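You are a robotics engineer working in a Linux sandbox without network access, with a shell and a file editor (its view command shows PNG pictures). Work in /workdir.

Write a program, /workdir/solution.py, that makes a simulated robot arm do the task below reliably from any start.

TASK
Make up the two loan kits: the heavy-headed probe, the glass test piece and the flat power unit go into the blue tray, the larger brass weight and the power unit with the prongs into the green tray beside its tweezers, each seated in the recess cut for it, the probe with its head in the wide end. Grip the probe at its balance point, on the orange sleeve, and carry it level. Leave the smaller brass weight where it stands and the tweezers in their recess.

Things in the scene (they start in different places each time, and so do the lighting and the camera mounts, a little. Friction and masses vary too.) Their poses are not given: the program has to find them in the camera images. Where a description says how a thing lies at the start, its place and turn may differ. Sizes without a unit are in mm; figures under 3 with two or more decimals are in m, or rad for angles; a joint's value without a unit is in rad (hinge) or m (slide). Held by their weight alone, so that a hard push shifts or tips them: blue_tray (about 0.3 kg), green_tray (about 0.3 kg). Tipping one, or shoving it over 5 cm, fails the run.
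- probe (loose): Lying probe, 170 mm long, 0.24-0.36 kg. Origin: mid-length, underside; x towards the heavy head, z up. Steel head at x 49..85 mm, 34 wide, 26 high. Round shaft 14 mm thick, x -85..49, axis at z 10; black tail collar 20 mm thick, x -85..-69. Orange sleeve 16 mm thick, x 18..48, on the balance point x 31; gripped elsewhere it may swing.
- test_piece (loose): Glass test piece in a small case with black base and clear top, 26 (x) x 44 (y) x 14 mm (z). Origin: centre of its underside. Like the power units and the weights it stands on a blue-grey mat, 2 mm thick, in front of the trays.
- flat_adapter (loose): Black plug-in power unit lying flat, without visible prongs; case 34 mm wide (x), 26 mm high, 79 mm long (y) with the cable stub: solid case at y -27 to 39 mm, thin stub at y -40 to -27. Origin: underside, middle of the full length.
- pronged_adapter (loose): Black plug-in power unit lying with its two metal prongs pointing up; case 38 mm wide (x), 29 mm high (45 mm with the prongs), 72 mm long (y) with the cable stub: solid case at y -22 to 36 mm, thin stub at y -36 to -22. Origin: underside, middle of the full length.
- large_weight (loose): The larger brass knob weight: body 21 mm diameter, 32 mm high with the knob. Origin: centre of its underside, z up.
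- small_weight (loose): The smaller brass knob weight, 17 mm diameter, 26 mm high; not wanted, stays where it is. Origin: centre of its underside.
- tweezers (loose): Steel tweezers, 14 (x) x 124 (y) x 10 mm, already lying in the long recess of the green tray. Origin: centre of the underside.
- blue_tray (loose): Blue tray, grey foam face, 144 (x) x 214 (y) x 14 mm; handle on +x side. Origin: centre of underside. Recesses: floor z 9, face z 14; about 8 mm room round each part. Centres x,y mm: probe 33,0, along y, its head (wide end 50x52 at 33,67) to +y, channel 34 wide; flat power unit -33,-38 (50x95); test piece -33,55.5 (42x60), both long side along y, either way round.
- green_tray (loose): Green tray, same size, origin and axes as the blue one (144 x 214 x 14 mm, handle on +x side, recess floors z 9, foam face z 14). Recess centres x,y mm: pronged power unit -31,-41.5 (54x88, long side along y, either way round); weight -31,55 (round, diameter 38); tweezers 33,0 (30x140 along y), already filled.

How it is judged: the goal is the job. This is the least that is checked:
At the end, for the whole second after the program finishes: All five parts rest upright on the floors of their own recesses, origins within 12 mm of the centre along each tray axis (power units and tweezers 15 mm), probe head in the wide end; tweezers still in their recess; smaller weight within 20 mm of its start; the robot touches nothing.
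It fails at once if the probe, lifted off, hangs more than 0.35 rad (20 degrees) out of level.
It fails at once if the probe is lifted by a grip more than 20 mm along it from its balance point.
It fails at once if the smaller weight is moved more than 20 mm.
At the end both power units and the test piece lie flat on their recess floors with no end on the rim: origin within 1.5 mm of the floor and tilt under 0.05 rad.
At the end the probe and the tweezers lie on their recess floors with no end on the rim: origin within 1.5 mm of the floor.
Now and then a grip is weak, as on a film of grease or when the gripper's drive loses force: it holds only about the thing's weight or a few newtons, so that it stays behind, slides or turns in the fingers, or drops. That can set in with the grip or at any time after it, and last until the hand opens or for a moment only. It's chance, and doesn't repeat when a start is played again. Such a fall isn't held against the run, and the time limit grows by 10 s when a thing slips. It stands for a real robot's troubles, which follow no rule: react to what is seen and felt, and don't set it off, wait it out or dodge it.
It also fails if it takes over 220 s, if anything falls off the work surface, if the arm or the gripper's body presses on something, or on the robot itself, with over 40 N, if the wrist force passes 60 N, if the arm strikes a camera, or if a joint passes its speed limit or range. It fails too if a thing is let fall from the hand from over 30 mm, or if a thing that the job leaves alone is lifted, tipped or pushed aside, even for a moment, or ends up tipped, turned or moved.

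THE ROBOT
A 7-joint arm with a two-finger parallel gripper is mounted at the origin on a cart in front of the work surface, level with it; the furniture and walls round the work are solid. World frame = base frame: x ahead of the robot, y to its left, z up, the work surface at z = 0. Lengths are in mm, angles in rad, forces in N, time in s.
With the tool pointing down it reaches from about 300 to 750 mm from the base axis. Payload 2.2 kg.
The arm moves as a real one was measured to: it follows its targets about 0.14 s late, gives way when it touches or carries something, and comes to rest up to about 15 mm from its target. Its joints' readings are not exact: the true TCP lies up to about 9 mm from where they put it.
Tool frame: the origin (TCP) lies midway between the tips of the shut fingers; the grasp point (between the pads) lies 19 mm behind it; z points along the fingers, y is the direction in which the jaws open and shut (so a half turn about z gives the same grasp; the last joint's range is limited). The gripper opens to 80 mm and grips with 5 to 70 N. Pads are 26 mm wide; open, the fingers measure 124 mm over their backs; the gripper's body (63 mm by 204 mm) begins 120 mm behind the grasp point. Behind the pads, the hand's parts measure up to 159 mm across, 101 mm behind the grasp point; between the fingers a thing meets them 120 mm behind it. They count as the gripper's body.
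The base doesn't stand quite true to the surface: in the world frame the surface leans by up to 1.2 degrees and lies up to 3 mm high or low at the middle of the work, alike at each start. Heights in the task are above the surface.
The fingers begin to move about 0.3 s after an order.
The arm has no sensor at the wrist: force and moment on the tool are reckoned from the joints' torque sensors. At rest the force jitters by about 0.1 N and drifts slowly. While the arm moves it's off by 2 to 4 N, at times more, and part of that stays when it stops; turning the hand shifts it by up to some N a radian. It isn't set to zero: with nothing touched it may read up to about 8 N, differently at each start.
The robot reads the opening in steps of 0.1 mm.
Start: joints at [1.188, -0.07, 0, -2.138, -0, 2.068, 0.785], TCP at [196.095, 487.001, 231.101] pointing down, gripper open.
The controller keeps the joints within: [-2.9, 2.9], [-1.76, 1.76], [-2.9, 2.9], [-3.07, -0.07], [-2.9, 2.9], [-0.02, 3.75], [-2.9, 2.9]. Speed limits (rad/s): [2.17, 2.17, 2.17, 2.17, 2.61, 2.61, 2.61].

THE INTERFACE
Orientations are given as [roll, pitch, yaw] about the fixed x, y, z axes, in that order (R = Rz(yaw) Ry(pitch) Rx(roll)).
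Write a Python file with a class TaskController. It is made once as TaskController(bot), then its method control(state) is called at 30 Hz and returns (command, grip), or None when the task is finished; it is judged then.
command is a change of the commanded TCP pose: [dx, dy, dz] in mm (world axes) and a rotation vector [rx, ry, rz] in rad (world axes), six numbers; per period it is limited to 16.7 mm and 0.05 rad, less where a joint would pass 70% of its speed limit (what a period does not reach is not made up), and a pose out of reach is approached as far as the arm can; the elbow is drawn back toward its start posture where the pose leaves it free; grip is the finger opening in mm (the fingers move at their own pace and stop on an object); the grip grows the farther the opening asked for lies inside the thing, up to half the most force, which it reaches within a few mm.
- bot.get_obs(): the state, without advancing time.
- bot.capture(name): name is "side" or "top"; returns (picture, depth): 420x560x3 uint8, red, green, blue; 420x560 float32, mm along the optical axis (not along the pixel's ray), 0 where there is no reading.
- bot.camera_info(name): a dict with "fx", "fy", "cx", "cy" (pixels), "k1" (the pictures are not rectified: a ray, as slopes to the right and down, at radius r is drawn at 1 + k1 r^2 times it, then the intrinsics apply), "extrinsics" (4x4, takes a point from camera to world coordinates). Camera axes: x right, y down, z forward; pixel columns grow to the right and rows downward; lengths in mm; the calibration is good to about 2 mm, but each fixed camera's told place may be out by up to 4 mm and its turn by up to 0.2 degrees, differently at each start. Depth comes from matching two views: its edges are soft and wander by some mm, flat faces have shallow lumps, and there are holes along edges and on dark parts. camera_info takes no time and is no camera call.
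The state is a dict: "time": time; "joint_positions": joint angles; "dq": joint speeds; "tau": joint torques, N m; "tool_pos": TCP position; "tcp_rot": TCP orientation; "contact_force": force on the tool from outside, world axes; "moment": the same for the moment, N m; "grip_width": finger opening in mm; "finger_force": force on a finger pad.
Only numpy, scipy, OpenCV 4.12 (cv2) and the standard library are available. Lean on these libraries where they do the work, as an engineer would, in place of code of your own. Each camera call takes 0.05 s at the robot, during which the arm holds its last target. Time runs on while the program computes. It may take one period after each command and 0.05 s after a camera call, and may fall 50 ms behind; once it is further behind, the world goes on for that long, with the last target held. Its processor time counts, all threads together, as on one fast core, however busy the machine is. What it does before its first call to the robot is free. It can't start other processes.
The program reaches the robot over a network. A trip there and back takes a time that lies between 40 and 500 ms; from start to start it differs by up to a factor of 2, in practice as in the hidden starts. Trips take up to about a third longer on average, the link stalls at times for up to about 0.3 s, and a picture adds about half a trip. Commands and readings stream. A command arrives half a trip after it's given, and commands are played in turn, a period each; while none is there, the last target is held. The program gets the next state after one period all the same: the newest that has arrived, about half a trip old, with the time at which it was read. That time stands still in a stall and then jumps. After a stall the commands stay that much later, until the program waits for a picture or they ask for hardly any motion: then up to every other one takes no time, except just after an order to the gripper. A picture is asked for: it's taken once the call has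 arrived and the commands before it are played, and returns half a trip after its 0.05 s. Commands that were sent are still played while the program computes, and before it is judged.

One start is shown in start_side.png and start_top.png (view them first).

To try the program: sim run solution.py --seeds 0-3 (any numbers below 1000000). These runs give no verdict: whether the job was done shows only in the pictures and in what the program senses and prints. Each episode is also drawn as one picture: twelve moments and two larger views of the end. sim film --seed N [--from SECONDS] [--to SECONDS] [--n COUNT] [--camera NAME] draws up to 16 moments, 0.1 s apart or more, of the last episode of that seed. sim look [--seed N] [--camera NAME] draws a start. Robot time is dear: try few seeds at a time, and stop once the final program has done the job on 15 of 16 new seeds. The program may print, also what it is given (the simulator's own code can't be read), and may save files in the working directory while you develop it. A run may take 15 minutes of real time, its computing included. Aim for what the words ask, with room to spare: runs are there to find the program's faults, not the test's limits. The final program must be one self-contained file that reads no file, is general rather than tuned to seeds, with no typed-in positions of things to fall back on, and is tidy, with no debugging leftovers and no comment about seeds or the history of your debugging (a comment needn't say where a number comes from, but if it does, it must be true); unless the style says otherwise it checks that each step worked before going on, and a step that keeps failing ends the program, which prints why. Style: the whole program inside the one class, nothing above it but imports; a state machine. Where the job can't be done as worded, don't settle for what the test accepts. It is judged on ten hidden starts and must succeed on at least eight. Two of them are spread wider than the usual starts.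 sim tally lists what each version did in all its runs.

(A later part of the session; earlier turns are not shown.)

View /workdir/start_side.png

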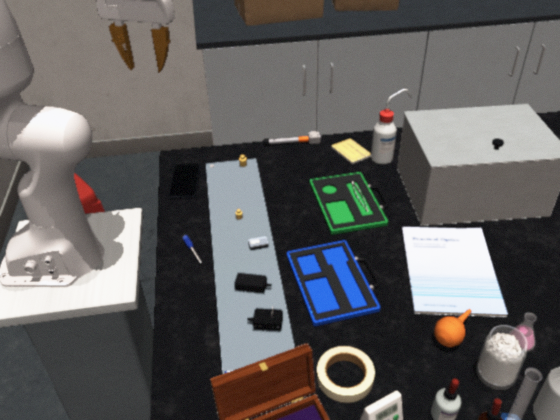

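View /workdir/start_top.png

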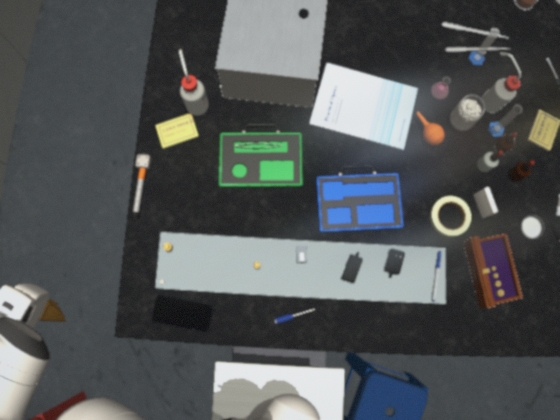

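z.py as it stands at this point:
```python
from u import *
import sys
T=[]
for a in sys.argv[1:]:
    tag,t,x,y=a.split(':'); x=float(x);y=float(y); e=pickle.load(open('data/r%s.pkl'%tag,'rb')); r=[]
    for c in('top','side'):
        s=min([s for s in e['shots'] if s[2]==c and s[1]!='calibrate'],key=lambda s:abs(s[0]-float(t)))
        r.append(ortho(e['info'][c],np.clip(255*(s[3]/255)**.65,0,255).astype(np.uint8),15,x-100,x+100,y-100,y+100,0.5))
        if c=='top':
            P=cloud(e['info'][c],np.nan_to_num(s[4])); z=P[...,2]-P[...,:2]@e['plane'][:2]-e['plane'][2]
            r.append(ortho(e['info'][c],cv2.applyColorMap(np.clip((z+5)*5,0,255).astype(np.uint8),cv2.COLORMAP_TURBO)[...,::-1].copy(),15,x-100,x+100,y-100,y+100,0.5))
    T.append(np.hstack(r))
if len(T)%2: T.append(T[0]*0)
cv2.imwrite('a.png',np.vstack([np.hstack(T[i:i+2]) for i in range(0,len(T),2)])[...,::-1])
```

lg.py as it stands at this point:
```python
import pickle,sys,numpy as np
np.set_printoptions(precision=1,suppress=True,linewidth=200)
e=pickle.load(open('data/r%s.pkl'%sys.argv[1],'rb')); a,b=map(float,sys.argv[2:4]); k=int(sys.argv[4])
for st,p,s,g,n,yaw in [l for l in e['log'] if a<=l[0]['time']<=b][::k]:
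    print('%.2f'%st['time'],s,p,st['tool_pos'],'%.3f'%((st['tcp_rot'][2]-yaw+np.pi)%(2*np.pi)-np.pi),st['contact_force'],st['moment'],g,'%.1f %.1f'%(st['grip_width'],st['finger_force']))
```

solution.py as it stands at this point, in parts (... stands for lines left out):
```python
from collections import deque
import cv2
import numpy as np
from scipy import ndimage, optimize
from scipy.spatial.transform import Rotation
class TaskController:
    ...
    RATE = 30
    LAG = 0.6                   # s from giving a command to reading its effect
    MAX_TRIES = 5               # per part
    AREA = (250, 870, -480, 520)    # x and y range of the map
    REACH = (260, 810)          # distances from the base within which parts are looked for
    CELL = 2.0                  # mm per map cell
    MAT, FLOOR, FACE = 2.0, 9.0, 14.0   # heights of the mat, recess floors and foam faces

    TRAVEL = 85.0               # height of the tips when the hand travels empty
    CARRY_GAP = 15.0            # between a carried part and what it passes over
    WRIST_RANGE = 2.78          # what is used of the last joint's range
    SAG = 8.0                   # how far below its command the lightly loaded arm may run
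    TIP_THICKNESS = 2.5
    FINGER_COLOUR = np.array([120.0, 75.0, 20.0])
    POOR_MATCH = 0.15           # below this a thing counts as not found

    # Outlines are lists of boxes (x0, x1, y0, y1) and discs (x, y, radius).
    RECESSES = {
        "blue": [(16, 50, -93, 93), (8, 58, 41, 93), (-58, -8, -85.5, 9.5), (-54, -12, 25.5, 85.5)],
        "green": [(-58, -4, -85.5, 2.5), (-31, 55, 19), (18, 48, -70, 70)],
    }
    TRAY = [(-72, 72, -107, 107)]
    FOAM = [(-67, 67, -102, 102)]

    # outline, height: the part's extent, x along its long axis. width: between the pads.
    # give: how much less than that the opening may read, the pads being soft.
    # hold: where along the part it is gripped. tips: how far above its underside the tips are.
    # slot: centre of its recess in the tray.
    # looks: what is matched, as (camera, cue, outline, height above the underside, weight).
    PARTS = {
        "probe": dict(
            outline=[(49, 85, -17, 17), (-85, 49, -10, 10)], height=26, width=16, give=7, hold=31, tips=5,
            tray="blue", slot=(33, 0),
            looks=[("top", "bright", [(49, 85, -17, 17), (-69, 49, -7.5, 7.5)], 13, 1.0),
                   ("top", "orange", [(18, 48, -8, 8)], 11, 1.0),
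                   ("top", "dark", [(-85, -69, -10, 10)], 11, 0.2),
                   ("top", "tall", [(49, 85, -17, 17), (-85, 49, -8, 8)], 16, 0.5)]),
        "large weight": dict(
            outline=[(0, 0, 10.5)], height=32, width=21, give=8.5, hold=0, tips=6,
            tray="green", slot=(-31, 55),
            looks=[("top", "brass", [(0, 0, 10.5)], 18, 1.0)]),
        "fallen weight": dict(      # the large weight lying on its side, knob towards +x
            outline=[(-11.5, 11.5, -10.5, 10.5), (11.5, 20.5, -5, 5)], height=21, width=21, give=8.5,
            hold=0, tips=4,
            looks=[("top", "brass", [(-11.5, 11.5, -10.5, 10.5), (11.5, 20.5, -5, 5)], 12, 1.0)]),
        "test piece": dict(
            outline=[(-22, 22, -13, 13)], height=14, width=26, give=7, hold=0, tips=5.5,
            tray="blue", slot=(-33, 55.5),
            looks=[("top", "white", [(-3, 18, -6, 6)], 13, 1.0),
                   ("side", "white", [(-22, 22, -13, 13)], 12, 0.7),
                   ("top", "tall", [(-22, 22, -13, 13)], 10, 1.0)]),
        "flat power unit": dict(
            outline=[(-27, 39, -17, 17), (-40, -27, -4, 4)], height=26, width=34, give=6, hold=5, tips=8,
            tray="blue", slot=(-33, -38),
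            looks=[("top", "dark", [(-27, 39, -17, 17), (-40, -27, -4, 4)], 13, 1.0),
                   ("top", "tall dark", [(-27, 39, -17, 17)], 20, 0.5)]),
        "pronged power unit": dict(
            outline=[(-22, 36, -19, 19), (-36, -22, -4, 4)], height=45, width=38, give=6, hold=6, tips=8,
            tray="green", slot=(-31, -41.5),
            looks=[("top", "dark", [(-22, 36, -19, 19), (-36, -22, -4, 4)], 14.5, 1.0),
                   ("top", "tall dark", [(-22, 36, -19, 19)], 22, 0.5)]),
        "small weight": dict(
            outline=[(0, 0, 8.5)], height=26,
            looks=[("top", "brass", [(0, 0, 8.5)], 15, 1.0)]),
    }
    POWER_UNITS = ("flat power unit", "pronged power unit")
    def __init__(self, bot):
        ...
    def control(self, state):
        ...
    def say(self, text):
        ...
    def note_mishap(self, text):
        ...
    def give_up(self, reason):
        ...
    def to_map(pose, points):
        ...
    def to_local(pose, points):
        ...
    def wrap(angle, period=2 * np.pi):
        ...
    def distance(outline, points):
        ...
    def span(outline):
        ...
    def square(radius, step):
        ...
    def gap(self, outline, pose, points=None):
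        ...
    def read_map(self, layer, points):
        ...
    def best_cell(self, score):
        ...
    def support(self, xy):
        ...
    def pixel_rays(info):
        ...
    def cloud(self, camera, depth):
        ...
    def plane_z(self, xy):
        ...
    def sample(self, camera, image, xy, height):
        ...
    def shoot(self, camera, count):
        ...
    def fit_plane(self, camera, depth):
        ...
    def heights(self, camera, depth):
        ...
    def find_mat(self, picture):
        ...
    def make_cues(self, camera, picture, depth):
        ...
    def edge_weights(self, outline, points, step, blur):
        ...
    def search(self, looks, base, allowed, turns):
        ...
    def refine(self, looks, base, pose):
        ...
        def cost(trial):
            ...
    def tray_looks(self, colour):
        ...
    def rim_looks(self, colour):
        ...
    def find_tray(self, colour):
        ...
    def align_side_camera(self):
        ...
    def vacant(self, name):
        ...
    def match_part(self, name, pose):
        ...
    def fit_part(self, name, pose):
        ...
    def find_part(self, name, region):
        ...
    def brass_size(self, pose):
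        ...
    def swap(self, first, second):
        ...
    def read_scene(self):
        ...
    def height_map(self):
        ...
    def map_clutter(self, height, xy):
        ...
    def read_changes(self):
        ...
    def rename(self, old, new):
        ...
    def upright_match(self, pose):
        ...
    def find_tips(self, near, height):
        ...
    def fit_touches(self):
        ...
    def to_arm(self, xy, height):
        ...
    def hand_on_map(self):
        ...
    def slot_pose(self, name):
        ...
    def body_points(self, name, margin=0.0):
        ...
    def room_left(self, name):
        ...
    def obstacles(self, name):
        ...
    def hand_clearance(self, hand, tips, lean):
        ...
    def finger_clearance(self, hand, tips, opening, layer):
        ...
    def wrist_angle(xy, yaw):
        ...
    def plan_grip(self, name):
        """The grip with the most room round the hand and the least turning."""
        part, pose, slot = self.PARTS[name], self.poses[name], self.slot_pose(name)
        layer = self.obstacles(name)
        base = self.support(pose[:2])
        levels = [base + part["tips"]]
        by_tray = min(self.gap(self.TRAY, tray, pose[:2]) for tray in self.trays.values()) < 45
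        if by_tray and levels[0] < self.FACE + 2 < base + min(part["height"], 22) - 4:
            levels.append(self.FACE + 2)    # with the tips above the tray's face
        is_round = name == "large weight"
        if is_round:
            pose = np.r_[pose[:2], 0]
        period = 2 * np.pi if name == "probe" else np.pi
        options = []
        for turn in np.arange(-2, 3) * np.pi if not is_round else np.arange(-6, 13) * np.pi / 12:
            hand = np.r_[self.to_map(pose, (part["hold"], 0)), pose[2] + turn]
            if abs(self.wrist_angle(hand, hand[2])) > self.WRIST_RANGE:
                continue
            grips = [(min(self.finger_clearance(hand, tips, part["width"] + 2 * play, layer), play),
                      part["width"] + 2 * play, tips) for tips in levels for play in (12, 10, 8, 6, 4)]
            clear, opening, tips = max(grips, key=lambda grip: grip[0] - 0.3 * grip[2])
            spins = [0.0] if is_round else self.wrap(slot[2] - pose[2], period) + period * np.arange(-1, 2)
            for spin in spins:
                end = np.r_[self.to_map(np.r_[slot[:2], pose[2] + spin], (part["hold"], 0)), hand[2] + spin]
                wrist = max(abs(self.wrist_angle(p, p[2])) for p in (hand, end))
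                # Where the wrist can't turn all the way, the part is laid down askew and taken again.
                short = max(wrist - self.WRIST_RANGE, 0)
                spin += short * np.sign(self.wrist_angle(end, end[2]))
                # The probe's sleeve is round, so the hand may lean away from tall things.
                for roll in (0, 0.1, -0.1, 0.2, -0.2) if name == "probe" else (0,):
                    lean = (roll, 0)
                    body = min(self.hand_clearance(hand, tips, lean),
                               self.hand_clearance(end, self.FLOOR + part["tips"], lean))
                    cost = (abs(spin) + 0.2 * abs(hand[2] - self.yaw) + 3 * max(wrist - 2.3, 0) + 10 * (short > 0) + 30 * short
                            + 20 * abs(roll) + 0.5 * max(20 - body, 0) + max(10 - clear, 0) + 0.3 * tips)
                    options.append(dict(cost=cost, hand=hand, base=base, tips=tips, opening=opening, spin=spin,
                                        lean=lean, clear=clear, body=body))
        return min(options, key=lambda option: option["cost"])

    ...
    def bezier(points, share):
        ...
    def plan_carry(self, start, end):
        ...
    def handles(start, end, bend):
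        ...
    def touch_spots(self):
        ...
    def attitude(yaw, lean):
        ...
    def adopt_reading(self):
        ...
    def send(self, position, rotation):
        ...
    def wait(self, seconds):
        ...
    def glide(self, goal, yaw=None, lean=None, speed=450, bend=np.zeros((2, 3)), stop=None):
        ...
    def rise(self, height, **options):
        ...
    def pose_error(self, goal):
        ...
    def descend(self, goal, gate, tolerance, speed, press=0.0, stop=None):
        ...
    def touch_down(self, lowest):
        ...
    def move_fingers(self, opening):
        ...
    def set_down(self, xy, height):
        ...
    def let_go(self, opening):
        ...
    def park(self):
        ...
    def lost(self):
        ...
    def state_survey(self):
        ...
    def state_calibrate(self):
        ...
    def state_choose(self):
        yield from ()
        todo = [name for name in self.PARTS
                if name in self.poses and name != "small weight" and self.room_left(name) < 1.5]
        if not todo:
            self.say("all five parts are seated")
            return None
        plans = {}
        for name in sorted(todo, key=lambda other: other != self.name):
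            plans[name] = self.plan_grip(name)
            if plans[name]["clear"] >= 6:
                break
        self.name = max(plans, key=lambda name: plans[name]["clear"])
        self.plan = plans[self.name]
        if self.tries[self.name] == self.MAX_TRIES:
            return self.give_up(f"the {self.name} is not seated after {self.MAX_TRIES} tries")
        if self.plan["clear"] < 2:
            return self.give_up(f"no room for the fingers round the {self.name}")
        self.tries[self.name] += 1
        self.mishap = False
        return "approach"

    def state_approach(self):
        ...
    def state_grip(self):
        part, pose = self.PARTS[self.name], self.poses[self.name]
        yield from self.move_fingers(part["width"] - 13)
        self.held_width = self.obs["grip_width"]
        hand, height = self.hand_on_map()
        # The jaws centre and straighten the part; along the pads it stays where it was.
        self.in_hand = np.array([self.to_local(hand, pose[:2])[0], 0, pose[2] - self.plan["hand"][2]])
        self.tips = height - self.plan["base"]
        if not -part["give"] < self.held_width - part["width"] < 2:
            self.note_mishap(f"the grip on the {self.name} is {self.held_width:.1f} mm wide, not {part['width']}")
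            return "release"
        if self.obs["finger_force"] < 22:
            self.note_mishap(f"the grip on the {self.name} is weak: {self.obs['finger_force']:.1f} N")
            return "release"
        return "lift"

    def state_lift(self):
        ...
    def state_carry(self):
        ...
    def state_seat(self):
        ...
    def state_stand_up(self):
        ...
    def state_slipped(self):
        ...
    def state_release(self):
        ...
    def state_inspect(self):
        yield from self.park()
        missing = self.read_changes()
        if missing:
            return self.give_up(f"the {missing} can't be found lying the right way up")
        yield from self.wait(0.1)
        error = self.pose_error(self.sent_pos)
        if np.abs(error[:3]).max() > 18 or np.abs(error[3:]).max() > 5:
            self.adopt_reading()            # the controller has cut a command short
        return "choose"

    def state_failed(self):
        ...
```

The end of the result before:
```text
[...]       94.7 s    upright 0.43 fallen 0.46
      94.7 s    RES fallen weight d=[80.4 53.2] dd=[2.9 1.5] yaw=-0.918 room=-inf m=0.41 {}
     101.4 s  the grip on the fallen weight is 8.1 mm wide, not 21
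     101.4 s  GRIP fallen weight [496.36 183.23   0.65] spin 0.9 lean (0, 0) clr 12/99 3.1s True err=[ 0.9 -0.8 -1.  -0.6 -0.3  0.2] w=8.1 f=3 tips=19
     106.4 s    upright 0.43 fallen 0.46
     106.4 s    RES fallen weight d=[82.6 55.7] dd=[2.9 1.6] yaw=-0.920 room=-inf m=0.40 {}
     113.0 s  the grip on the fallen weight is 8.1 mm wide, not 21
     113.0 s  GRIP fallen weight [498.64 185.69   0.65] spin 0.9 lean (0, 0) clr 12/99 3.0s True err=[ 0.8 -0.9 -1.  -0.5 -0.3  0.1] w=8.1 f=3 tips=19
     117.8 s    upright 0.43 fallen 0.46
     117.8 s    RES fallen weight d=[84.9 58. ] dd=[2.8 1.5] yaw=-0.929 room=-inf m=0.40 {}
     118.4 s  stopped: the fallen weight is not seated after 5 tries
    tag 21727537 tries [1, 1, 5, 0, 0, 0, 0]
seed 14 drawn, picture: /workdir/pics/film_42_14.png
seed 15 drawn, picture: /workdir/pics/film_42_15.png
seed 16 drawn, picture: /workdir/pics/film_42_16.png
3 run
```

```bash
cd /workdir; python3 z.py 21727537:60:500:180 21727541:172:480:-160; python3 lg.py 21727537 66.4 67.5 8 | cut -c1-130; python3 -c "
import pickle;e=pickle.load(open('data/r21727537.pkl','rb'));print(e['ev'][2][3],e['ev'][2][4])"
```

View /workdir/a.png

```text
66.40 grip [500.1 177.9  17.7] [493.6 177.1  18.7] -0.001 [-1.4  1.4  1.2] [ 0.1  0.3 -0.2] 8 45.0 0.0
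66.67 grip [500.1 177.9  17.7] [493.5 177.3  18.7] -0.001 [-1.2  0.4  1.2] [-0.1  0.3 -0.2] 8 45.0 0.0
66.93 grip [500.1 177.9  17.7] [493.4 177.5  18.6] -0.001 [-0.9  0.6  0.9] [ 0.   0.2 -0.1] 8 26.8 0.0
67.20 grip [500.1 177.9  17.7] [496.3 178.5  20.5] -0.002 [-1.1 -1.7  3.6] [-0.4  0.4 -0.1] 8 8.5 4.0
67.47 release [500.1 177.9  18.6] [496.9 179.1  20.9] -0.002 [-2.3 -1.2  3.5] [-0.4  0.6 -0.2] 33 8.1 2.6
{'cost': np.float64(5.84239272684509), 'hand': array([487.92734444, 177.67677866,   0.6605045 ]), 'base': 0.0, 'tips': 16.0, 'opening': 45, 'spin': np.float64(0.9102918268576392), 'lean': (0, 0), 'clear': 12, 'body': np.float64(99.0)} {'blue': array([ 5.60494094e+02, -2.20907138e+02, -5.96425866e-02]), 'green': array([5.69383529e+02, 6.56450205e+01, 1.42219044e-01])}
```

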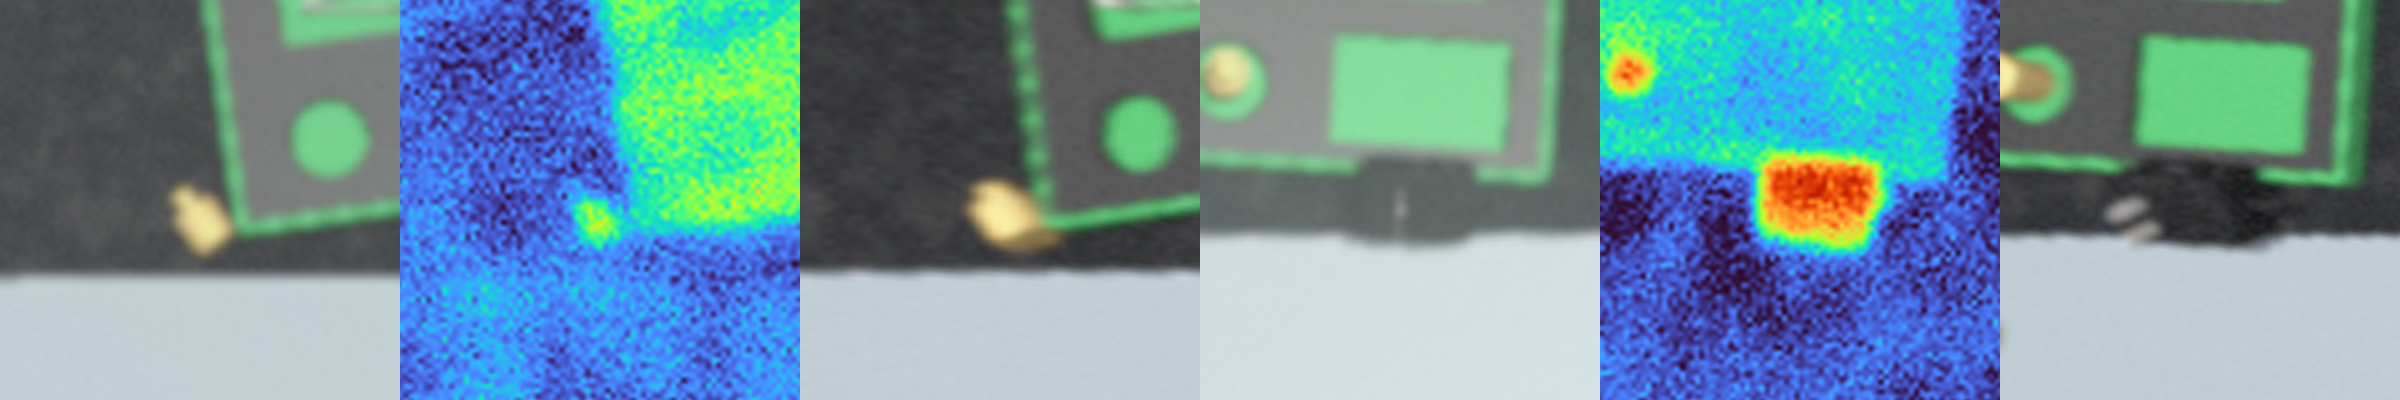

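```bash
cd /workdir; python3 - <<'E'
s=open('solution.py').read()
def rep(a,b,n=1):
    global s
    assert s.count(a)==n,(a,s.count(a)); s=s.replace(a,b)
rep('''levels[0] < self.FACE + 2 < base + min(part["height"], 22) - 4:''','''levels[0] < self.FACE + 2 <= base + part["tips"][1]:''')
rep('levels = [base + part["tips"]]','levels = [base + part["tips"][0]]')
rep('self.FLOOR + part["tips"], lean','self.FLOOR + part["tips"][0], lean')
rep("hold=31, tips=5,","hold=31, tips=(5, 7),"); rep("hold=0, tips=6,","hold=0, tips=(6, 16),"); rep("hold=0, tips=4,","hold=0, tips=(4, 7),")
rep("tips=5.5,","tips=(5.5, 8),"); rep("tips=8,","tips=(8, 16),",2)
rep("tips: how far above its underside the tips are.","tips: their usual and greatest height above its underside.")
rep('part["width"] < 2:','part["width"] < 8:')
rep('''        yield from self.wait(0.1)
        error''','''        room = self.room_left(self.name)
        self.say(f"{self.name}: " + (f"seated, {room:.1f} mm from the nearest wall" if room >= self.LEAST_ROOM
                                     else "not seated"))
        yield from self.wait(0.1)
        error''')
rep('self.room_left(name) < 1.5]','self.room_left(name) < self.LEAST_ROOM]')
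rep("    POOR_MATCH = ","    LEAST_ROOM = 1.5            # a part any closer to the wall of its recess may be on the rim\n    POOR_MATCH = ")
open('solution.py','w').write(s)
E
cat solution.py | sed -n 1,135p; echo ......; sed -n '/def read_scene/,/def find_tips/p' solution.py
```

```bash
cd /workdir; sed -n '/- planning/,$p' solution.py
```

```text
from collections import deque

import cv2
import numpy as np
from scipy import ndimage, optimize
from scipy.spatial.transform import Rotation


class TaskController:
    """Packs the two loan kits.

    A state machine: each state_* method is a generator that yields one command per period and
    returns the name of the next state.

        survey -> calibrate -> choose -> approach -> grip -> lift -> carry -> seat -> release
                                 ^                                                      |
                                 +------------------------ inspect <--------------------+

    Things are located on a map of the work surface as the top camera sees it. A pose on the map
    is (x, y, yaw), with yaw along the thing's long axis. The map is tied to the arm's own
    readings by touching the surface while the side camera watches the finger tips.
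    """

    RATE = 30
    LAG = 0.6                   # s from giving a command to reading its effect
    MAX_TRIES = 5               # per part
    AREA = (250, 870, -480, 520)    # x and y range of the map
    REACH = (260, 810)          # distances from the base within which parts are looked for
    CELL = 2.0                  # mm per map cell
    MAT, FLOOR, FACE = 2.0, 9.0, 14.0   # heights of the mat, recess floors and foam faces

    TRAVEL = 85.0               # height of the tips when the hand travels empty
    CARRY_GAP = 15.0            # between a carried part and what it passes over
    WRIST_RANGE = 2.78          # what is used of the last joint's range
    SAG = 8.0                   # how far below its command the lightly loaded arm may run
    TIP_THICKNESS = 2.5
    FINGER_COLOUR = np.array([120.0, 75.0, 20.0])
    LEAST_ROOM = 1.5            # a part any closer to the wall of its recess may be on the rim
    POOR_MATCH = 0.15           # below this a thing counts as not found

    # Outlines are lists of boxes (x0, x1, y0, y1) and discs (x, y, radius).
    RECESSES = {
        "blue": [(16, 50, -93, 93), (8, 58, 41, 93), (-58, -8, -85.5, 9.5), (-54, -12, 25.5, 85.5)],
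        "green": [(-58, -4, -85.5, 2.5), (-31, 55, 19), (18, 48, -70, 70)],
    }
    TRAY = [(-72, 72, -107, 107)]
    FOAM = [(-67, 67, -102, 102)]

    # outline, height: the part's extent, x along its long axis. width: between the pads.
    # give: how much less than that the opening may read, the pads being soft.
    # hold: where along the part it is gripped. tips: their usual and greatest height above its underside.
    # slot: centre of its recess in the tray.
    # looks: what is matched, as (camera, cue, outline, height above the underside, weight).
    PARTS = {
        "probe": dict(
            outline=[(49, 85, -17, 17), (-85, 49, -10, 10)], height=26, width=16, give=7, hold=31, tips=(5, 7),
            tray="blue", slot=(33, 0),
            looks=[("top", "bright", [(49, 85, -17, 17), (-69, 49, -7.5, 7.5)], 13, 1.0),
                   ("top", "orange", [(18, 48, -8, 8)], 11, 1.0),
                   ("top", "dark", [(-85, -69, -10, 10)], 11, 0.2),
                   ("top", "tall", [(49, 85, -17, 17), (-85, 49, -8, 8)], 16, 0.5)]),
        "large weight": dict(
            outline=[(0, 0, 10.5)], height=32, width=21, give=8.5, hold=0, tips=(6, 16),
            tray="green", slot=(-31, 55),
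            looks=[("top", "brass", [(0, 0, 10.5)], 18, 1.0)]),
        "fallen weight": dict(      # the large weight lying on its side, knob towards +x
            outline=[(-11.5, 11.5, -10.5, 10.5), (11.5, 20.5, -5, 5)], height=21, width=21, give=8.5,
            hold=0, tips=(4, 7),
            looks=[("top", "brass", [(-11.5, 11.5, -10.5, 10.5), (11.5, 20.5, -5, 5)], 12, 1.0)]),
        "test piece": dict(
            outline=[(-22, 22, -13, 13)], height=14, width=26, give=7, hold=0, tips=(5.5, 8),
            tray="blue", slot=(-33, 55.5),
            looks=[("top", "white", [(-3, 18, -6, 6)], 13, 1.0),
                   ("side", "white", [(-22, 22, -13, 13)], 12, 0.7),
                   ("top", "tall", [(-22, 22, -13, 13)], 10, 1.0)]),
        "flat power unit": dict(
            outline=[(-27, 39, -17, 17), (-40, -27, -4, 4)], height=26, width=34, give=6, hold=5, tips=(8, 16),
            tray="blue", slot=(-33, -38),
            looks=[("top", "dark", [(-27, 39, -17, 17), (-40, -27, -4, 4)], 13, 1.0),
                   ("top", "tall dark", [(-27, 39, -17, 17)], 20, 0.5)]),
        "pronged power unit": dict(
            outline=[(-22, 36, -19, 19), (-36, -22, -4, 4)], height=45, width=38, give=6, hold=6, tips=(8, 16),
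            tray="green", slot=(-31, -41.5),
            looks=[("top", "dark", [(-22, 36, -19, 19), (-36, -22, -4, 4)], 14.5, 1.0),
                   ("top", "tall dark", [(-22, 36, -19, 19)], 22, 0.5)]),
        "small weight": dict(
            outline=[(0, 0, 8.5)], height=26,
            looks=[("top", "brass", [(0, 0, 8.5)], 15, 1.0)]),
    }
    POWER_UNITS = ("flat power unit", "pronged power unit")

    def __init__(self, bot):
        self.bot = bot
        self.cameras = {name: bot.camera_info(name) for name in ("top", "side")}
        self.rays = {name: self.pixel_rays(info) for name, info in self.cameras.items()}
        x0, x1, y0, y1 = self.AREA
        self.grid = np.stack(np.meshgrid(np.arange(x0, x1, self.CELL), np.arange(y0, y1, self.CELL),
                                         indexing="ij"), axis=-1)
        radius = np.linalg.norm(self.grid, axis=-1)
        self.reachable = ndimage.binary_erosion((radius > self.REACH[0]) & (radius < self.REACH[1]), iterations=12)
        self.plane = np.zeros(3)            # the surface as the cameras see it: z = plane . (x, y, 1)
        self.side_warp = np.eye(2, 3)       # map -> where the side camera puts that point
        self.cues = {}
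        self.trays = {}
        self.poses = {}
        self.touches = []                   # (map x, y, the arm's x, y, z of the surface there)
        self.tries = dict.fromkeys(self.PARTS, 0)
        self.name = None                    # the part being handled
        self.mishap = False                 # whether something went amiss with it
        self.obs = None
        self.fresh = True                   # whether the last state was newer than the one before
        self.opening = 80.0
        self.state = "survey"
        self.steps = self.state_survey()

    def control(self, state):
        if self.obs is None:
            self.obs = state
            self.adopt_reading()
            self.park_pos, self.yaw, self.lean = self.sent_pos, state["tcp_rot"][2], np.zeros(2)
        self.fresh = state["time"] > self.obs["time"]
        self.obs = state
        while True:
            try:
                return next(self.steps), self.opening
            except StopIteration as transition:
                if transition.value is None:
                    return None
                self.state = transition.value
                self.steps = getattr(self, "state_" + self.state)()

    def say(self, text):
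        print(f"{self.obs['time']:6.1f} s  {text}")

    def note_mishap(self, text):
......
    def read_scene(self):
        """Find the surface, mat, trays and parts. Returns the match of each."""
        shots = {camera: self.shoot(camera, 2) for camera in self.cameras}
        self.plane = np.mean([self.fit_plane(camera, shots[camera][1]) for camera in shots], axis=0)
        self.find_mat(shots["top"][0])
        self.make_cues("side", *shots["side"])
        relief = self.make_cues("top", *shots["top"])
        self.first_side_picture = shots["side"][0]
        matches = {}
        for colour in self.RECESSES:
            self.trays[colour], matches[colour + " tray"] = self.find_tray(colour)
        self.side_warp = np.eye(2, 3)
        matches["view of the side camera"] = self.align_side_camera()
        self.poses = {}
        (flat, pronged), large, small = self.POWER_UNITS, "large weight", "small weight"
        for name in ("probe", flat, pronged, large, small, "test piece"):
            region = self.mat_depth < 0 if name == "probe" else self.mat_depth > 0
            self.poses[name], matches[name] = self.find_part(name, region)
        crossed = {flat: self.fit_part(flat, self.poses[pronged]), pronged: self.fit_part(pronged, self.poses[flat])}
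        if crossed[flat][1] + crossed[pronged][1] > matches[flat] + matches[pronged]:
            for name in crossed:
                self.poses[name], matches[name] = crossed[name]
        if self.brass_size(self.poses[small]) > self.brass_size(self.poses[large]):
            self.swap(large, small)
            for name in (large, small):
                self.poses[name], matches[name] = self.fit_part(name, self.poses[name])
        self.map_clutter(*relief)
        self.first_poses, self.first_heights = dict(self.poses), self.height_map()
        return matches

    def height_map(self):
        return ndimage.uniform_filter(self.sample("top", self.cues["top"]["height"], self.grid, self.FACE), 5)

    def map_clutter(self, height, xy):
        """Map layer with the height of everything that is neither a part nor a tray."""
        cells = np.rint((xy - self.grid[0, 0]) / self.CELL).astype(int)
        keep = np.all((cells >= 0) & (cells < self.grid.shape[:2]), axis=-1) & (height < 260)
        relief = np.zeros(self.grid.shape[:2], np.float32)
        np.maximum.at(relief, tuple(cells[keep].T), height[keep])
        relief = ndimage.median_filter(ndimage.grey_closing(relief, 3), 5)
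        relief[(relief < 10) | (self.mat_depth > -10) & (relief < 60)] = 0
        # Low things on the mat show better in colour than in depth; specks are only marks.
        coloured = np.maximum(self.cues["top"]["white"], self.cues["top"]["blue"])
        labels, _ = ndimage.label((self.sample("top", coloured, self.grid, self.MAT) > 0.4) & (self.mat_depth > 0))
        area = np.bincount(labels.ravel())[labels] * self.CELL ** 2
        relief[(labels > 0) & (area > 200) & (relief == 0)] = 12
        relief[~self.vacant(None)] = 0
        known = [(self.PARTS["probe"]["outline"], self.poses["probe"])]
        for outline, pose in known + [(self.TRAY, pose) for pose in self.trays.values()]:
            relief[(self.gap(outline, pose) < 22) & (relief < 60)] = 0
        self.clutter = relief

    def read_changes(self):
        """Find the trays and parts again. Returns the name of one that can't be found, if any."""
        for camera in self.cameras:
            self.make_cues(camera, *self.shoot(camera, 2 if self.mishap else 1))
        for colour, last in self.trays.items():
            pose, match = max((self.refine(self.rim_looks(colour), 0, start)
                               for start in (last, self.find_tray(colour)[0])), key=lambda fit: fit[1])
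            if match < self.POOR_MATCH:
                return colour + " tray"
            pose[2] = last[2] + self.wrap(pose[2] - last[2], np.pi)
            if np.linalg.norm((pose - last) * (1, 1, 100)) > 1.5:
                self.trays[colour] = pose
        if self.name == "fallen weight":
            self.rename("fallen weight", "large weight")
        risen = (self.height_map() - self.first_heights > 6) & (ndimage.maximum_filter(self.clutter, 17) == 0)
        risen = ndimage.maximum_filter(ndimage.binary_opening(risen, iterations=2), 9)
        for name in sorted(self.poses, key=lambda other: other != self.name):
            last = self.poses[name]
            pose, match = self.match_part(name, last)
            if name == self.name or match < 0.8 * self.matches[name]:
                known = [last, self.first_poses[name]]
                close = np.min([np.linalg.norm(self.grid - p[:2], axis=-1) for p in known], axis=0) < 25
                pose, match = self.find_part(name, risen | close)
                if match < self.POOR_MATCH:
                    return name
            self.poses[name], self.matches[name] = pose, match
        if self.name == "large weight" and self.mishap:
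            pose, match = self.fit_part("fallen weight", self.poses["large weight"])
            if match > 0.86 * self.upright_match(self.poses["large weight"]):
                self.rename("large weight", "fallen weight")
                self.poses["fallen weight"] = pose
        return None

    def rename(self, old, new):
        self.poses[new], self.matches[new], self.name = self.poses.pop(old), self.matches[old], new

    def upright_match(self, pose):
        """How well the large weight, standing there, explains what the top camera sees."""
        eye = self.cameras["top"]["extrinsics"][:3, 3]
        slant = (pose[:2] - eye[:2]) / eye[2]
        return max(self.refine([("top", "brass", [(0, 0, 10.5), (*(-side * slant), 10.5)], 23, 1.0)],
                               self.support(pose[:2]), np.r_[pose[:2], 0])[1] for side in (0, 8, 16, 23))

    def find_tips(self, near, height):
```

```text
    # ------------------------------------------------------------------ planning

    def slot_pose(self, name):
        """Where a part is to go; for the fallen weight, a free place on the mat to stand it up."""
        if name == "fallen weight":
            free = ndimage.distance_transform_edt(self.obstacles(name) == 0) * self.CELL
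            score = free.clip(None, 70) - 0.05 * np.abs(self.grid[..., 1]) + 0.1 * self.grid[..., 0]
            return np.r_[self.best_cell(np.where(self.mat_depth > 35, score, -np.inf)), np.pi / 2]
        part = self.PARTS[name]
        tray = self.trays[part["tray"]]
        return np.r_[self.to_map(tray, part["slot"]), tray[2] + np.pi / 2]

    def body_points(self, name, margin=0.0):
        """Points that cover a part's outline, grown by the margin."""
        outline = self.PARTS[name]["outline"]
        points = self.square(self.span(outline) + margin, 1.0 if margin == 0 else 5.0)
        return points[self.distance(outline, points) <= margin]

    def room_left(self, name):
        """Smallest gap between a part and the wall of its recess; negative if it reaches past it."""
        part, pose, slot = self.PARTS[name], self.poses[name], self.slot_pose(name)
        backwards = name == "probe" and np.cos(pose[2] - slot[2]) < 0
        if name == "fallen weight" or backwards or np.linalg.norm(pose[:2] - slot[:2]) > 10:
            return -np.inf
        tray = self.trays[part["tray"]]
        return -self.gap(self.RECESSES[part["tray"]], tray, self.to_map(pose, self.body_points(name))).max()

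    def obstacles(self, name):
        """Map layer with the height of everything but the named part."""
        layer = self.clutter.copy()
        for pose in self.trays.values():
            layer[self.gap(self.TRAY + [(72, 98, -50, 50)], pose) < 0] = self.FACE
        for other, pose in self.poses.items():
            if other != name:
                part = self.PARTS[other]
                layer[self.gap(part["outline"], pose) < 1] = self.support(pose[:2]) + part["height"]
        return layer

    def hand_clearance(self, hand, tips, lean):
        """Distance from the gripper's body to the tall clutter."""
        tall = self.clutter > 90
        points = np.c_[self.grid[tall] - hand[:2], self.clutter[tall] - tips]
        x, y, z = np.abs(self.attitude(hand[2], lean).inv().apply(points)).T
        return min(np.linalg.norm(np.c_[x - 32, y - reach, start - z].clip(0), axis=1).min(initial=99)
                   for reach, start in ((102, 139), (80, 120)))

    def finger_clearance(self, hand, tips, opening, layer):
        """Distance from the open fingers, which thicken upwards, to what stands around them."""
        close = (layer > tips - 1.5) & (np.abs(self.grid - hand[:2]).max(axis=-1) < 90)
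        x, y = np.abs(self.to_local(hand, self.grid[close])).T
        back = opening / 2 + (4 + 0.45 * (layer[close] - tips)).clip(4, 22)
        return np.hypot((x - 13).clip(0), (y - back).clip(0)).min(initial=99)

    @staticmethod
    def wrist_angle(xy, yaw):
        """About where the last joint stands with the tool pointing down."""
        return np.pi / 4 + np.arctan2(xy[1], xy[0]) - yaw

    def plan_grip(self, name):
        """The grip with the most room round the hand and the least turning."""
        part, pose, slot = self.PARTS[name], self.poses[name], self.slot_pose(name)
        layer = self.obstacles(name)
        base = self.support(pose[:2])
        levels = [base + part["tips"][0]]
        by_tray = min(self.gap(self.TRAY, tray, pose[:2]) for tray in self.trays.values()) < 45
        if by_tray and levels[0] < self.FACE + 2 <= base + part["tips"][1]:
            levels.append(self.FACE + 2)    # with the tips above the tray's face
        is_round = name == "large weight"
        if is_round:
            pose = np.r_[pose[:2], 0]
        period = 2 * np.pi if name == "probe" else np.pi
        options = []
        for turn in np.arange(-2, 3) * np.pi if not is_round else np.arange(-6, 13) * np.pi / 12:
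            hand = np.r_[self.to_map(pose, (part["hold"], 0)), pose[2] + turn]
            if abs(self.wrist_angle(hand, hand[2])) > self.WRIST_RANGE:
                continue
            grips = [(min(self.finger_clearance(hand, tips, part["width"] + 2 * play, layer), play),
                      part["width"] + 2 * play, tips) for tips in levels for play in (12, 10, 8, 6, 4)]
            clear, opening, tips = max(grips, key=lambda grip: grip[0] - 0.3 * grip[2])
            spins = [0.0] if is_round else self.wrap(slot[2] - pose[2], period) + period * np.arange(-1, 2)
            for spin in spins:
                end = np.r_[self.to_map(np.r_[slot[:2], pose[2] + spin], (part["hold"], 0)), hand[2] + spin]
                wrist = max(abs(self.wrist_angle(p, p[2])) for p in (hand, end))
                # Where the wrist can't turn all the way, the part is laid down askew and taken again.
                short = max(wrist - self.WRIST_RANGE, 0)
                spin += short * np.sign(self.wrist_angle(end, end[2]))
                # The probe's sleeve is round, so the hand may lean away from tall things.
                for roll in (0, 0.1, -0.1, 0.2, -0.2) if name == "probe" else (0,):
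                    lean = (roll, 0)
                    body = min(self.hand_clearance(hand, tips, lean),
                               self.hand_clearance(end, self.FLOOR + part["tips"][0], lean))
                    cost = (abs(spin) + 0.2 * abs(hand[2] - self.yaw) + 3 * max(wrist - 2.3, 0) + 10 * (short > 0) + 30 * short
                            + 20 * abs(roll) + 0.5 * max(20 - body, 0) + max(10 - clear, 0) + 0.3 * tips)
                    options.append(dict(cost=cost, hand=hand, base=base, tips=tips, opening=opening, spin=spin,
                                        lean=lean, clear=clear, body=body))
        return min(options, key=lambda option: option["cost"])

    @staticmethod
    def bezier(points, share):
        share = np.asarray(share)[..., None]
        return ((1 - share) ** 3 * points[0] + 3 * (1 - share) ** 2 * share * points[1]
                + 3 * (1 - share) * share ** 2 * points[2] + share ** 3 * points[3])

    def plan_carry(self, start, end):
        """The bend of the way that lets the part be carried lowest, and that height."""
        layer = self.obstacles(self.name)
        body = self.to_map(self.in_hand, self.body_points(self.name, 14))
        shares = np.linspace(0, 1, 60)
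        options = []
        for leave in (0, 100, 200, 300, -120):
            for arrive in (0, -100, -200):
                bend = np.array([[leave, 0, 0], [arrive, 0, 0]])
                way = self.bezier(self.handles(start, end, bend), shares)
                radius = np.linalg.norm(way[:, :2], axis=1)
                if leave and not (radius.min() > 330 and radius.max() < 740):
                    continue
                top = self.read_map(layer, np.array([self.to_map(pose, body) for pose in way])).max()
                options.append((max(top, self.FACE) + 0.03 * (abs(leave) + abs(arrive)), top, bend))
        _, top, bend = min(options, key=lambda option: option[0])
        return bend, max(top, self.FACE) + self.CARRY_GAP

    @staticmethod
    def handles(start, end, bend):
        return start, (2 * start + end) / 3 + bend[0], (start + 2 * end) / 3 + bend[1], end

    def touch_spots(self):
        """Free places to touch: towards both ends of the mat, and one recess in each tray."""
        free = ndimage.distance_transform_edt(self.obstacles(None) == 0) * self.CELL
        free = np.minimum(free, self.mat_depth + 10)
        # The side camera looks along +y, so the ground in front of and behind the tips must be free too.
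        free = ndimage.minimum_filter(free, (1, 21)).clip(None, 38)
        mat = self.grid[self.mat_depth > 0]
        spots = []
        for share in (85, 25):
            wish = np.array([np.median(mat[:, 0]), np.percentile(mat[:, 1], share)])
            score = free - 0.1 * np.linalg.norm(self.grid - wish, axis=-1)
            spots.append((self.best_cell(score), self.MAT))
        recesses = [self.slot_pose(name)[:2] for name in self.POWER_UNITS]
        return spots + [(xy, self.FLOOR) for xy in sorted(recesses, key=lambda xy: xy[1])]

    # ------------------------------------------------------------------ motion

    @staticmethod
    def attitude(yaw, lean):
        """The tool pointing down, then leant about the pads' width (lean[0]) and the jaws' axis (lean[1])."""
        return Rotation.from_euler("xyz", [np.pi + lean[0], lean[1], yaw])

    def adopt_reading(self):
        """Take the arm's present pose to be the commanded one."""
        self.sent_pos = np.array(self.obs["tool_pos"], float)
        self.sent_rot = Rotation.from_euler("xyz", self.obs["tcp_rot"])

    def send(self, position, rotation):
        """The command that takes the commanded pose to this one."""
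        command = np.r_[position - self.sent_pos, (rotation * self.sent_rot.inv()).as_rotvec()]
        self.sent_pos, self.sent_rot = np.array(position, float), rotation
        return command

    def wait(self, seconds):
        until = self.obs["time"] + seconds
        while self.obs["time"] < until:
            yield np.zeros(6)

    def glide(self, goal, yaw=None, lean=None, speed=450, bend=np.zeros((2, 3)), stop=None):
        """Move the commanded pose smoothly to the goal. Returns False if stop() cut it short."""
        yaw = self.yaw if yaw is None else yaw
        lean = self.lean if lean is None else np.array(lean, float)
        start, start_yaw, start_lean = self.sent_pos, self.yaw, self.lean
        trim = (self.sent_rot * self.attitude(start_yaw, start_lean).inv()).as_rotvec()
        handles = self.handles(start, np.array(goal, float), bend)
        way = self.bezier(handles, np.linspace(0, 1, 41))
        stride = np.linalg.norm(np.diff(way, axis=0), axis=1).max() * 40
        turning = max(abs(yaw - start_yaw), 2.5 * np.linalg.norm(lean - start_lean),
                      abs(self.wrist_angle(goal, yaw) - self.wrist_angle(start, start_yaw)))
        seconds = max(np.pi / 2 * max(stride / speed, turning / 1.35), 0.06 * np.sqrt(stride), 0.2)
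        for share in (1 - np.cos(np.linspace(0, np.pi, int(seconds * self.RATE) + 2)[1:])) / 2:
            if stop is not None and stop():
                return False
            self.yaw = start_yaw + share * (yaw - start_yaw)
            self.lean = start_lean + share * (lean - start_lean)
            yield self.send(self.bezier(handles, share),
                            Rotation.from_rotvec((1 - share) * trim) * self.attitude(self.yaw, self.lean))
        return True

    def rise(self, height, **options):
        """Go straight up until the tips are this high above the surface."""
        z = self.to_arm(self.sent_pos[:2], height)[2]
        return (yield from self.glide(np.r_[self.sent_pos[:2], max(z, self.sent_pos[2])], **options))

    def pose_error(self, goal):
        """From the reading to the goal: mm for the place, hundredths of a rad for the turn."""
        turn = self.attitude(self.yaw, self.lean) * Rotation.from_euler("xyz", self.obs["tcp_rot"]).inv()
        return np.r_[goal - self.obs["tool_pos"], 100 * turn.as_rotvec()]

    def descend(self, goal, gate, tolerance, speed, press=0.0, stop=None):
        """Go down to the goal, steering out the arm's friction and sag as read from its joints.

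        The hand waits at the height `gate` above the goal until it is over it within the
        tolerance. With `press`, the command ends that far past the goal, to make sure of contact.
        Returns whether the hand arrived.
        """
        limits = np.array([tolerance, tolerance, 1.0, 2.0, 2.0, 0.7 * tolerance])
        pending = deque([np.zeros(6)], maxlen=int(self.LAG * self.RATE))
        began = self.obs["time"]
        level, opened, ended = self.sent_pos[2], False, None
        bottom = goal[2] - press
        while self.obs["time"] < began + 14:
            if stop is not None and stop():
                return False
            if not self.fresh:
                yield np.zeros(6)
                continue
            now, error = self.obs["time"], self.pose_error(goal)
            off = np.abs(error) / limits
            off_course = np.delete(off, 2).max()
            opened |= now > began + self.LAG and off_course < (1 if now < began + 6 else 2)
            left = max(level - (bottom if opened else goal[2] + gate), 0)
            drop = min(left, min(speed, 8 + 2 * (level - bottom)) / self.RATE)
            level -= drop
            if ended is None and opened and level <= bottom + 1e-6:
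                ended = now
            resting = ended is not None and now > ended + self.LAG
            if resting and (press or max(off[2], off_course / 1.5) < 1 or now > ended + 4):
                return press > 0 or off.max() < 3
            # Corrections still on their way are not asked for again; small ones are enlarged to break the friction.
            wish = np.where(off > 0.7, np.sign(error) * np.maximum(np.abs(error), 1.2 * limits), 0.5 * error)
            step = 0.2 * (wish - np.sum(pending, axis=0))
            step = np.where(step * error > 0, step, 0).clip(-1, 1) * (now > began + self.LAG)
            step[2] *= resting
            if press and ended is not None:
                step[:] = 0
            pending.append(step)
            yield self.send(self.sent_pos + step[:3] - (0, 0, drop),
                            Rotation.from_rotvec(step[3:] / 100) * self.sent_rot)
        return False

    def touch_down(self, lowest):
        """Go down slowly until the tips press on something. Returns whether they did."""
        forces = []
        while self.sent_pos[2] > lowest:
            forces.append(self.obs["contact_force"][2])
            if len(forces) > 20 and min(forces[-2:]) > np.median(forces[10:]) + 4.5:
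                return True
            yield self.send(self.sent_pos - (0, 0, 16 / self.RATE * self.fresh), self.sent_rot)
        return False

    def move_fingers(self, opening):
        """Order an opening and wait until the fingers have come to rest."""
        self.opening = opening
        yield from self.wait(self.LAG + 0.3)
        for _ in range(20):
            width = self.obs["grip_width"]
            yield from self.wait(0.13)
            if abs(self.obs["grip_width"] - width) < 0.25:
                return

    def set_down(self, xy, height):
        """Lower the held part until it presses lightly on what is under it. Returns whether it got there."""
        free = self.obs["contact_force"][2]
        return (yield from self.descend(
            self.to_arm(xy, height), 10, 1.3, 15, press=7.0,
            stop=lambda: self.lost() or self.obs["contact_force"][2] > free + 18))

    def let_go(self, opening):
        """Stop pressing, so that the hand doesn't drop when it opens, and open it."""
        self.opening = min(opening, 80)
        yield from self.glide(np.r_[self.sent_pos[:2], max(self.sent_pos[2], self.obs["tool_pos"][2] - 1)])
        yield from self.move_fingers(self.opening)

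    def park(self):
        """Take the arm out of the cameras' way."""
        yield from self.rise(self.TRAVEL)
        if self.lean.any():
            yield from self.glide(self.sent_pos, lean=(0, 0))
        yield from self.glide(self.park_pos, np.clip(self.yaw, 0.0, 2.5))

    def lost(self):
        """Whether the fingers have closed in on nothing."""
        return self.obs["grip_width"] < self.opening + 3

    # ------------------------------------------------------------------ states

    def state_survey(self):
        for _ in range(3):
            try:
                self.matches = self.read_scene()
                unsure = [name for name, match in self.matches.items() if match < self.POOR_MATCH]
            except cv2.error:
                unsure = ["view of the side camera"]
            if not unsure:
                return "calibrate"
            yield from self.wait(0.3)
        return self.give_up("could not make out the " + ", ".join(unsure))

    def state_calibrate(self):
        self.opening = 0.0
        camera = self.cameras["side"]["extrinsics"][:2, 3]
        for xy, height in self.touch_spots():
            yaw = np.arctan2(*(xy - camera)[::-1]) - np.pi / 2
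            yield from self.glide(self.to_arm(xy, self.TRAVEL), yaw)
            yield from self.glide(self.to_arm(xy, height + (20 if self.touches else 28)))
            if (yield from self.touch_down(self.to_arm(xy, height - 35)[2])):
                seen, match = self.find_tips(xy, height)
                if match > self.POOR_MATCH:
                    self.touches.append(np.r_[seen, self.obs["tool_pos"] - np.array([0, 0, height])])
                    self.fit_touches()
            yield from self.rise(self.TRAVEL)
        if len(self.touches) < 3:
            return self.give_up("could not tie the cameras to the arm by touch")
        return "choose"

    def state_choose(self):
        yield from ()
        todo = [name for name in self.PARTS
                if name in self.poses and name != "small weight" and self.room_left(name) < self.LEAST_ROOM]
        if not todo:
            self.say("all five parts are seated")
            return None
        plans = {}
        for name in sorted(todo, key=lambda other: other != self.name):
            plans[name] = self.plan_grip(name)
            if plans[name]["clear"] >= 6:
                break
        self.name = max(plans, key=lambda name: plans[name]["clear"])
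        self.plan = plans[self.name]
        if self.tries[self.name] == self.MAX_TRIES:
            return self.give_up(f"the {self.name} is not seated after {self.MAX_TRIES} tries")
        if self.plan["clear"] < 2:
            return self.give_up(f"no room for the fingers round the {self.name}")
        self.tries[self.name] += 1
        self.mishap = False
        return "approach"

    def state_approach(self):
        plan, part = self.plan, self.PARTS[self.name]
        self.opening = plan["opening"]
        xy, yaw = plan["hand"][:2], plan["hand"][2]
        gate = plan["base"] + part["height"] + 5 - plan["tips"]
        yield from self.glide(self.to_arm(xy, self.TRAVEL), yaw, plan["lean"])
        free = self.obs["contact_force"][2]
        if (yield from self.descend(self.to_arm(xy, plan["tips"]), gate, 2.2, 35,
                                    stop=lambda: self.obs["contact_force"][2] > free + 10)):
            return "grip"
        self.note_mishap(f"could not get the fingers round the {self.name}")
        return "inspect"

    def state_grip(self):
        part, pose = self.PARTS[self.name], self.poses[self.name]
        yield from self.move_fingers(part["width"] - 13)
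        self.held_width = self.obs["grip_width"]
        hand, height = self.hand_on_map()
        # The jaws centre and straighten the part; along the pads it stays where it was.
        self.in_hand = np.array([self.to_local(hand, pose[:2])[0], 0, pose[2] - self.plan["hand"][2]])
        self.tips = height - self.plan["base"]
        if not -part["give"] < self.held_width - part["width"] < 8:
            self.note_mishap(f"the grip on the {self.name} is {self.held_width:.1f} mm wide, not {part['width']}")
            return "release"
        if self.obs["finger_force"] < 22:
            self.note_mishap(f"the grip on the {self.name} is weak: {self.obs['finger_force']:.1f} N")
            return "release"
        return "lift"

    def state_lift(self):
        slot, yaw = self.slot_pose(self.name), self.plan["hand"][2] + self.plan["spin"]
        self.goal = np.r_[self.to_map(np.r_[slot[:2], yaw], -self.in_hand[:2]), yaw]
        self.floor = self.support(slot[:2])
        self.bend, height = self.plan_carry(self.plan["hand"], self.goal)
        needed = height + self.tips
        self.carry_height = needed + self.SAG
        for _ in range(4):      # the arm gives way under the load: raise it until it reads high enough
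            yield from self.rise(self.carry_height, speed=90, stop=self.lost)
            yield from self.wait(self.LAG + 0.1)
            if self.lost():
                return "slipped"
            short = needed - self.hand_on_map()[1]
            if short < 2:
                return "carry"
            self.carry_height += short
        self.note_mishap(f"could not lift the {self.name}")
        return "slipped"

    def state_carry(self):
        held = yield from self.glide(self.to_arm(self.goal[:2], self.carry_height), self.goal[2],
                                     speed=240, bend=self.bend, stop=self.lost)
        return "seat" if held else "slipped"

    def state_seat(self):
        arrived = yield from self.set_down(self.goal[:2], self.floor + self.tips)
        if self.lost():
            return "slipped"
        proud = self.hand_on_map()[1] - self.tips - self.floor
        if not arrived or proud > 2.5:
            self.note_mishap(f"the {self.name} stopped {proud:.1f} mm above its seat")
        return "stand_up" if arrived and self.name == "fallen weight" else "release"

    def state_stand_up(self):
        """Take the lying weight again with the hand leaning towards its knob, then lean the other way."""
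        width, towards_knob = self.PARTS[self.name]["width"], np.sign(np.cos(self.in_hand[2]))
        xy = self.to_map(self.hand_on_map()[0], self.in_hand[:2] + (1.5 * towards_knob, 0))
        self.mishap = True
        yield from self.let_go(width + 18)
        yield from self.glide(self.to_arm(xy, self.floor + 30), lean=(0, 0.72 * towards_knob))
        yield from self.descend(self.to_arm(xy, self.floor + 11.5), 10, 1.5, 15)
        yield from self.move_fingers(width - 13)
        if not self.lost():
            yield from self.rise(self.floor + 42, speed=60)
            yield from self.glide(self.sent_pos, lean=(0, -0.75 * towards_knob))
            yield from self.set_down(xy, self.floor + 12)
        return "release"

    def state_slipped(self):
        self.note_mishap(f"the {self.name} slipped")
        yield from self.wait(self.LAG + 0.2)
        if self.obs["finger_force"] > 2:    # still caught by an end, so it must not be let fall
            yield from self.touch_down(self.to_arm(self.sent_pos[:2], 0)[2])
        return "release"

    def state_release(self):
        hand = self.hand_on_map()[0]
        self.poses[self.name] = np.r_[self.to_map(hand, self.in_hand[:2]), hand[2] + self.in_hand[2]]
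        yield from self.let_go(max(self.held_width, self.PARTS[self.name]["width"]) + 12)
        return "inspect"

    def state_inspect(self):
        yield from self.park()
        missing = self.read_changes()
        if missing:
            return self.give_up(f"the {missing} can't be found lying the right way up")
        room = self.room_left(self.name)
        self.say(f"{self.name}: " + (f"seated, {room:.1f} mm from the nearest wall" if room >= self.LEAST_ROOM
                                     else "not seated"))
        yield from self.wait(0.1)
        error = self.pose_error(self.sent_pos)
        if np.abs(error[:3]).max() > 18 or np.abs(error[3:]).max() > 5:
            self.adopt_reading()            # the controller has cut a command short
        return "choose"

    def state_failed(self):
        self.say("stopped: " + self.reason)
        yield from ()
```

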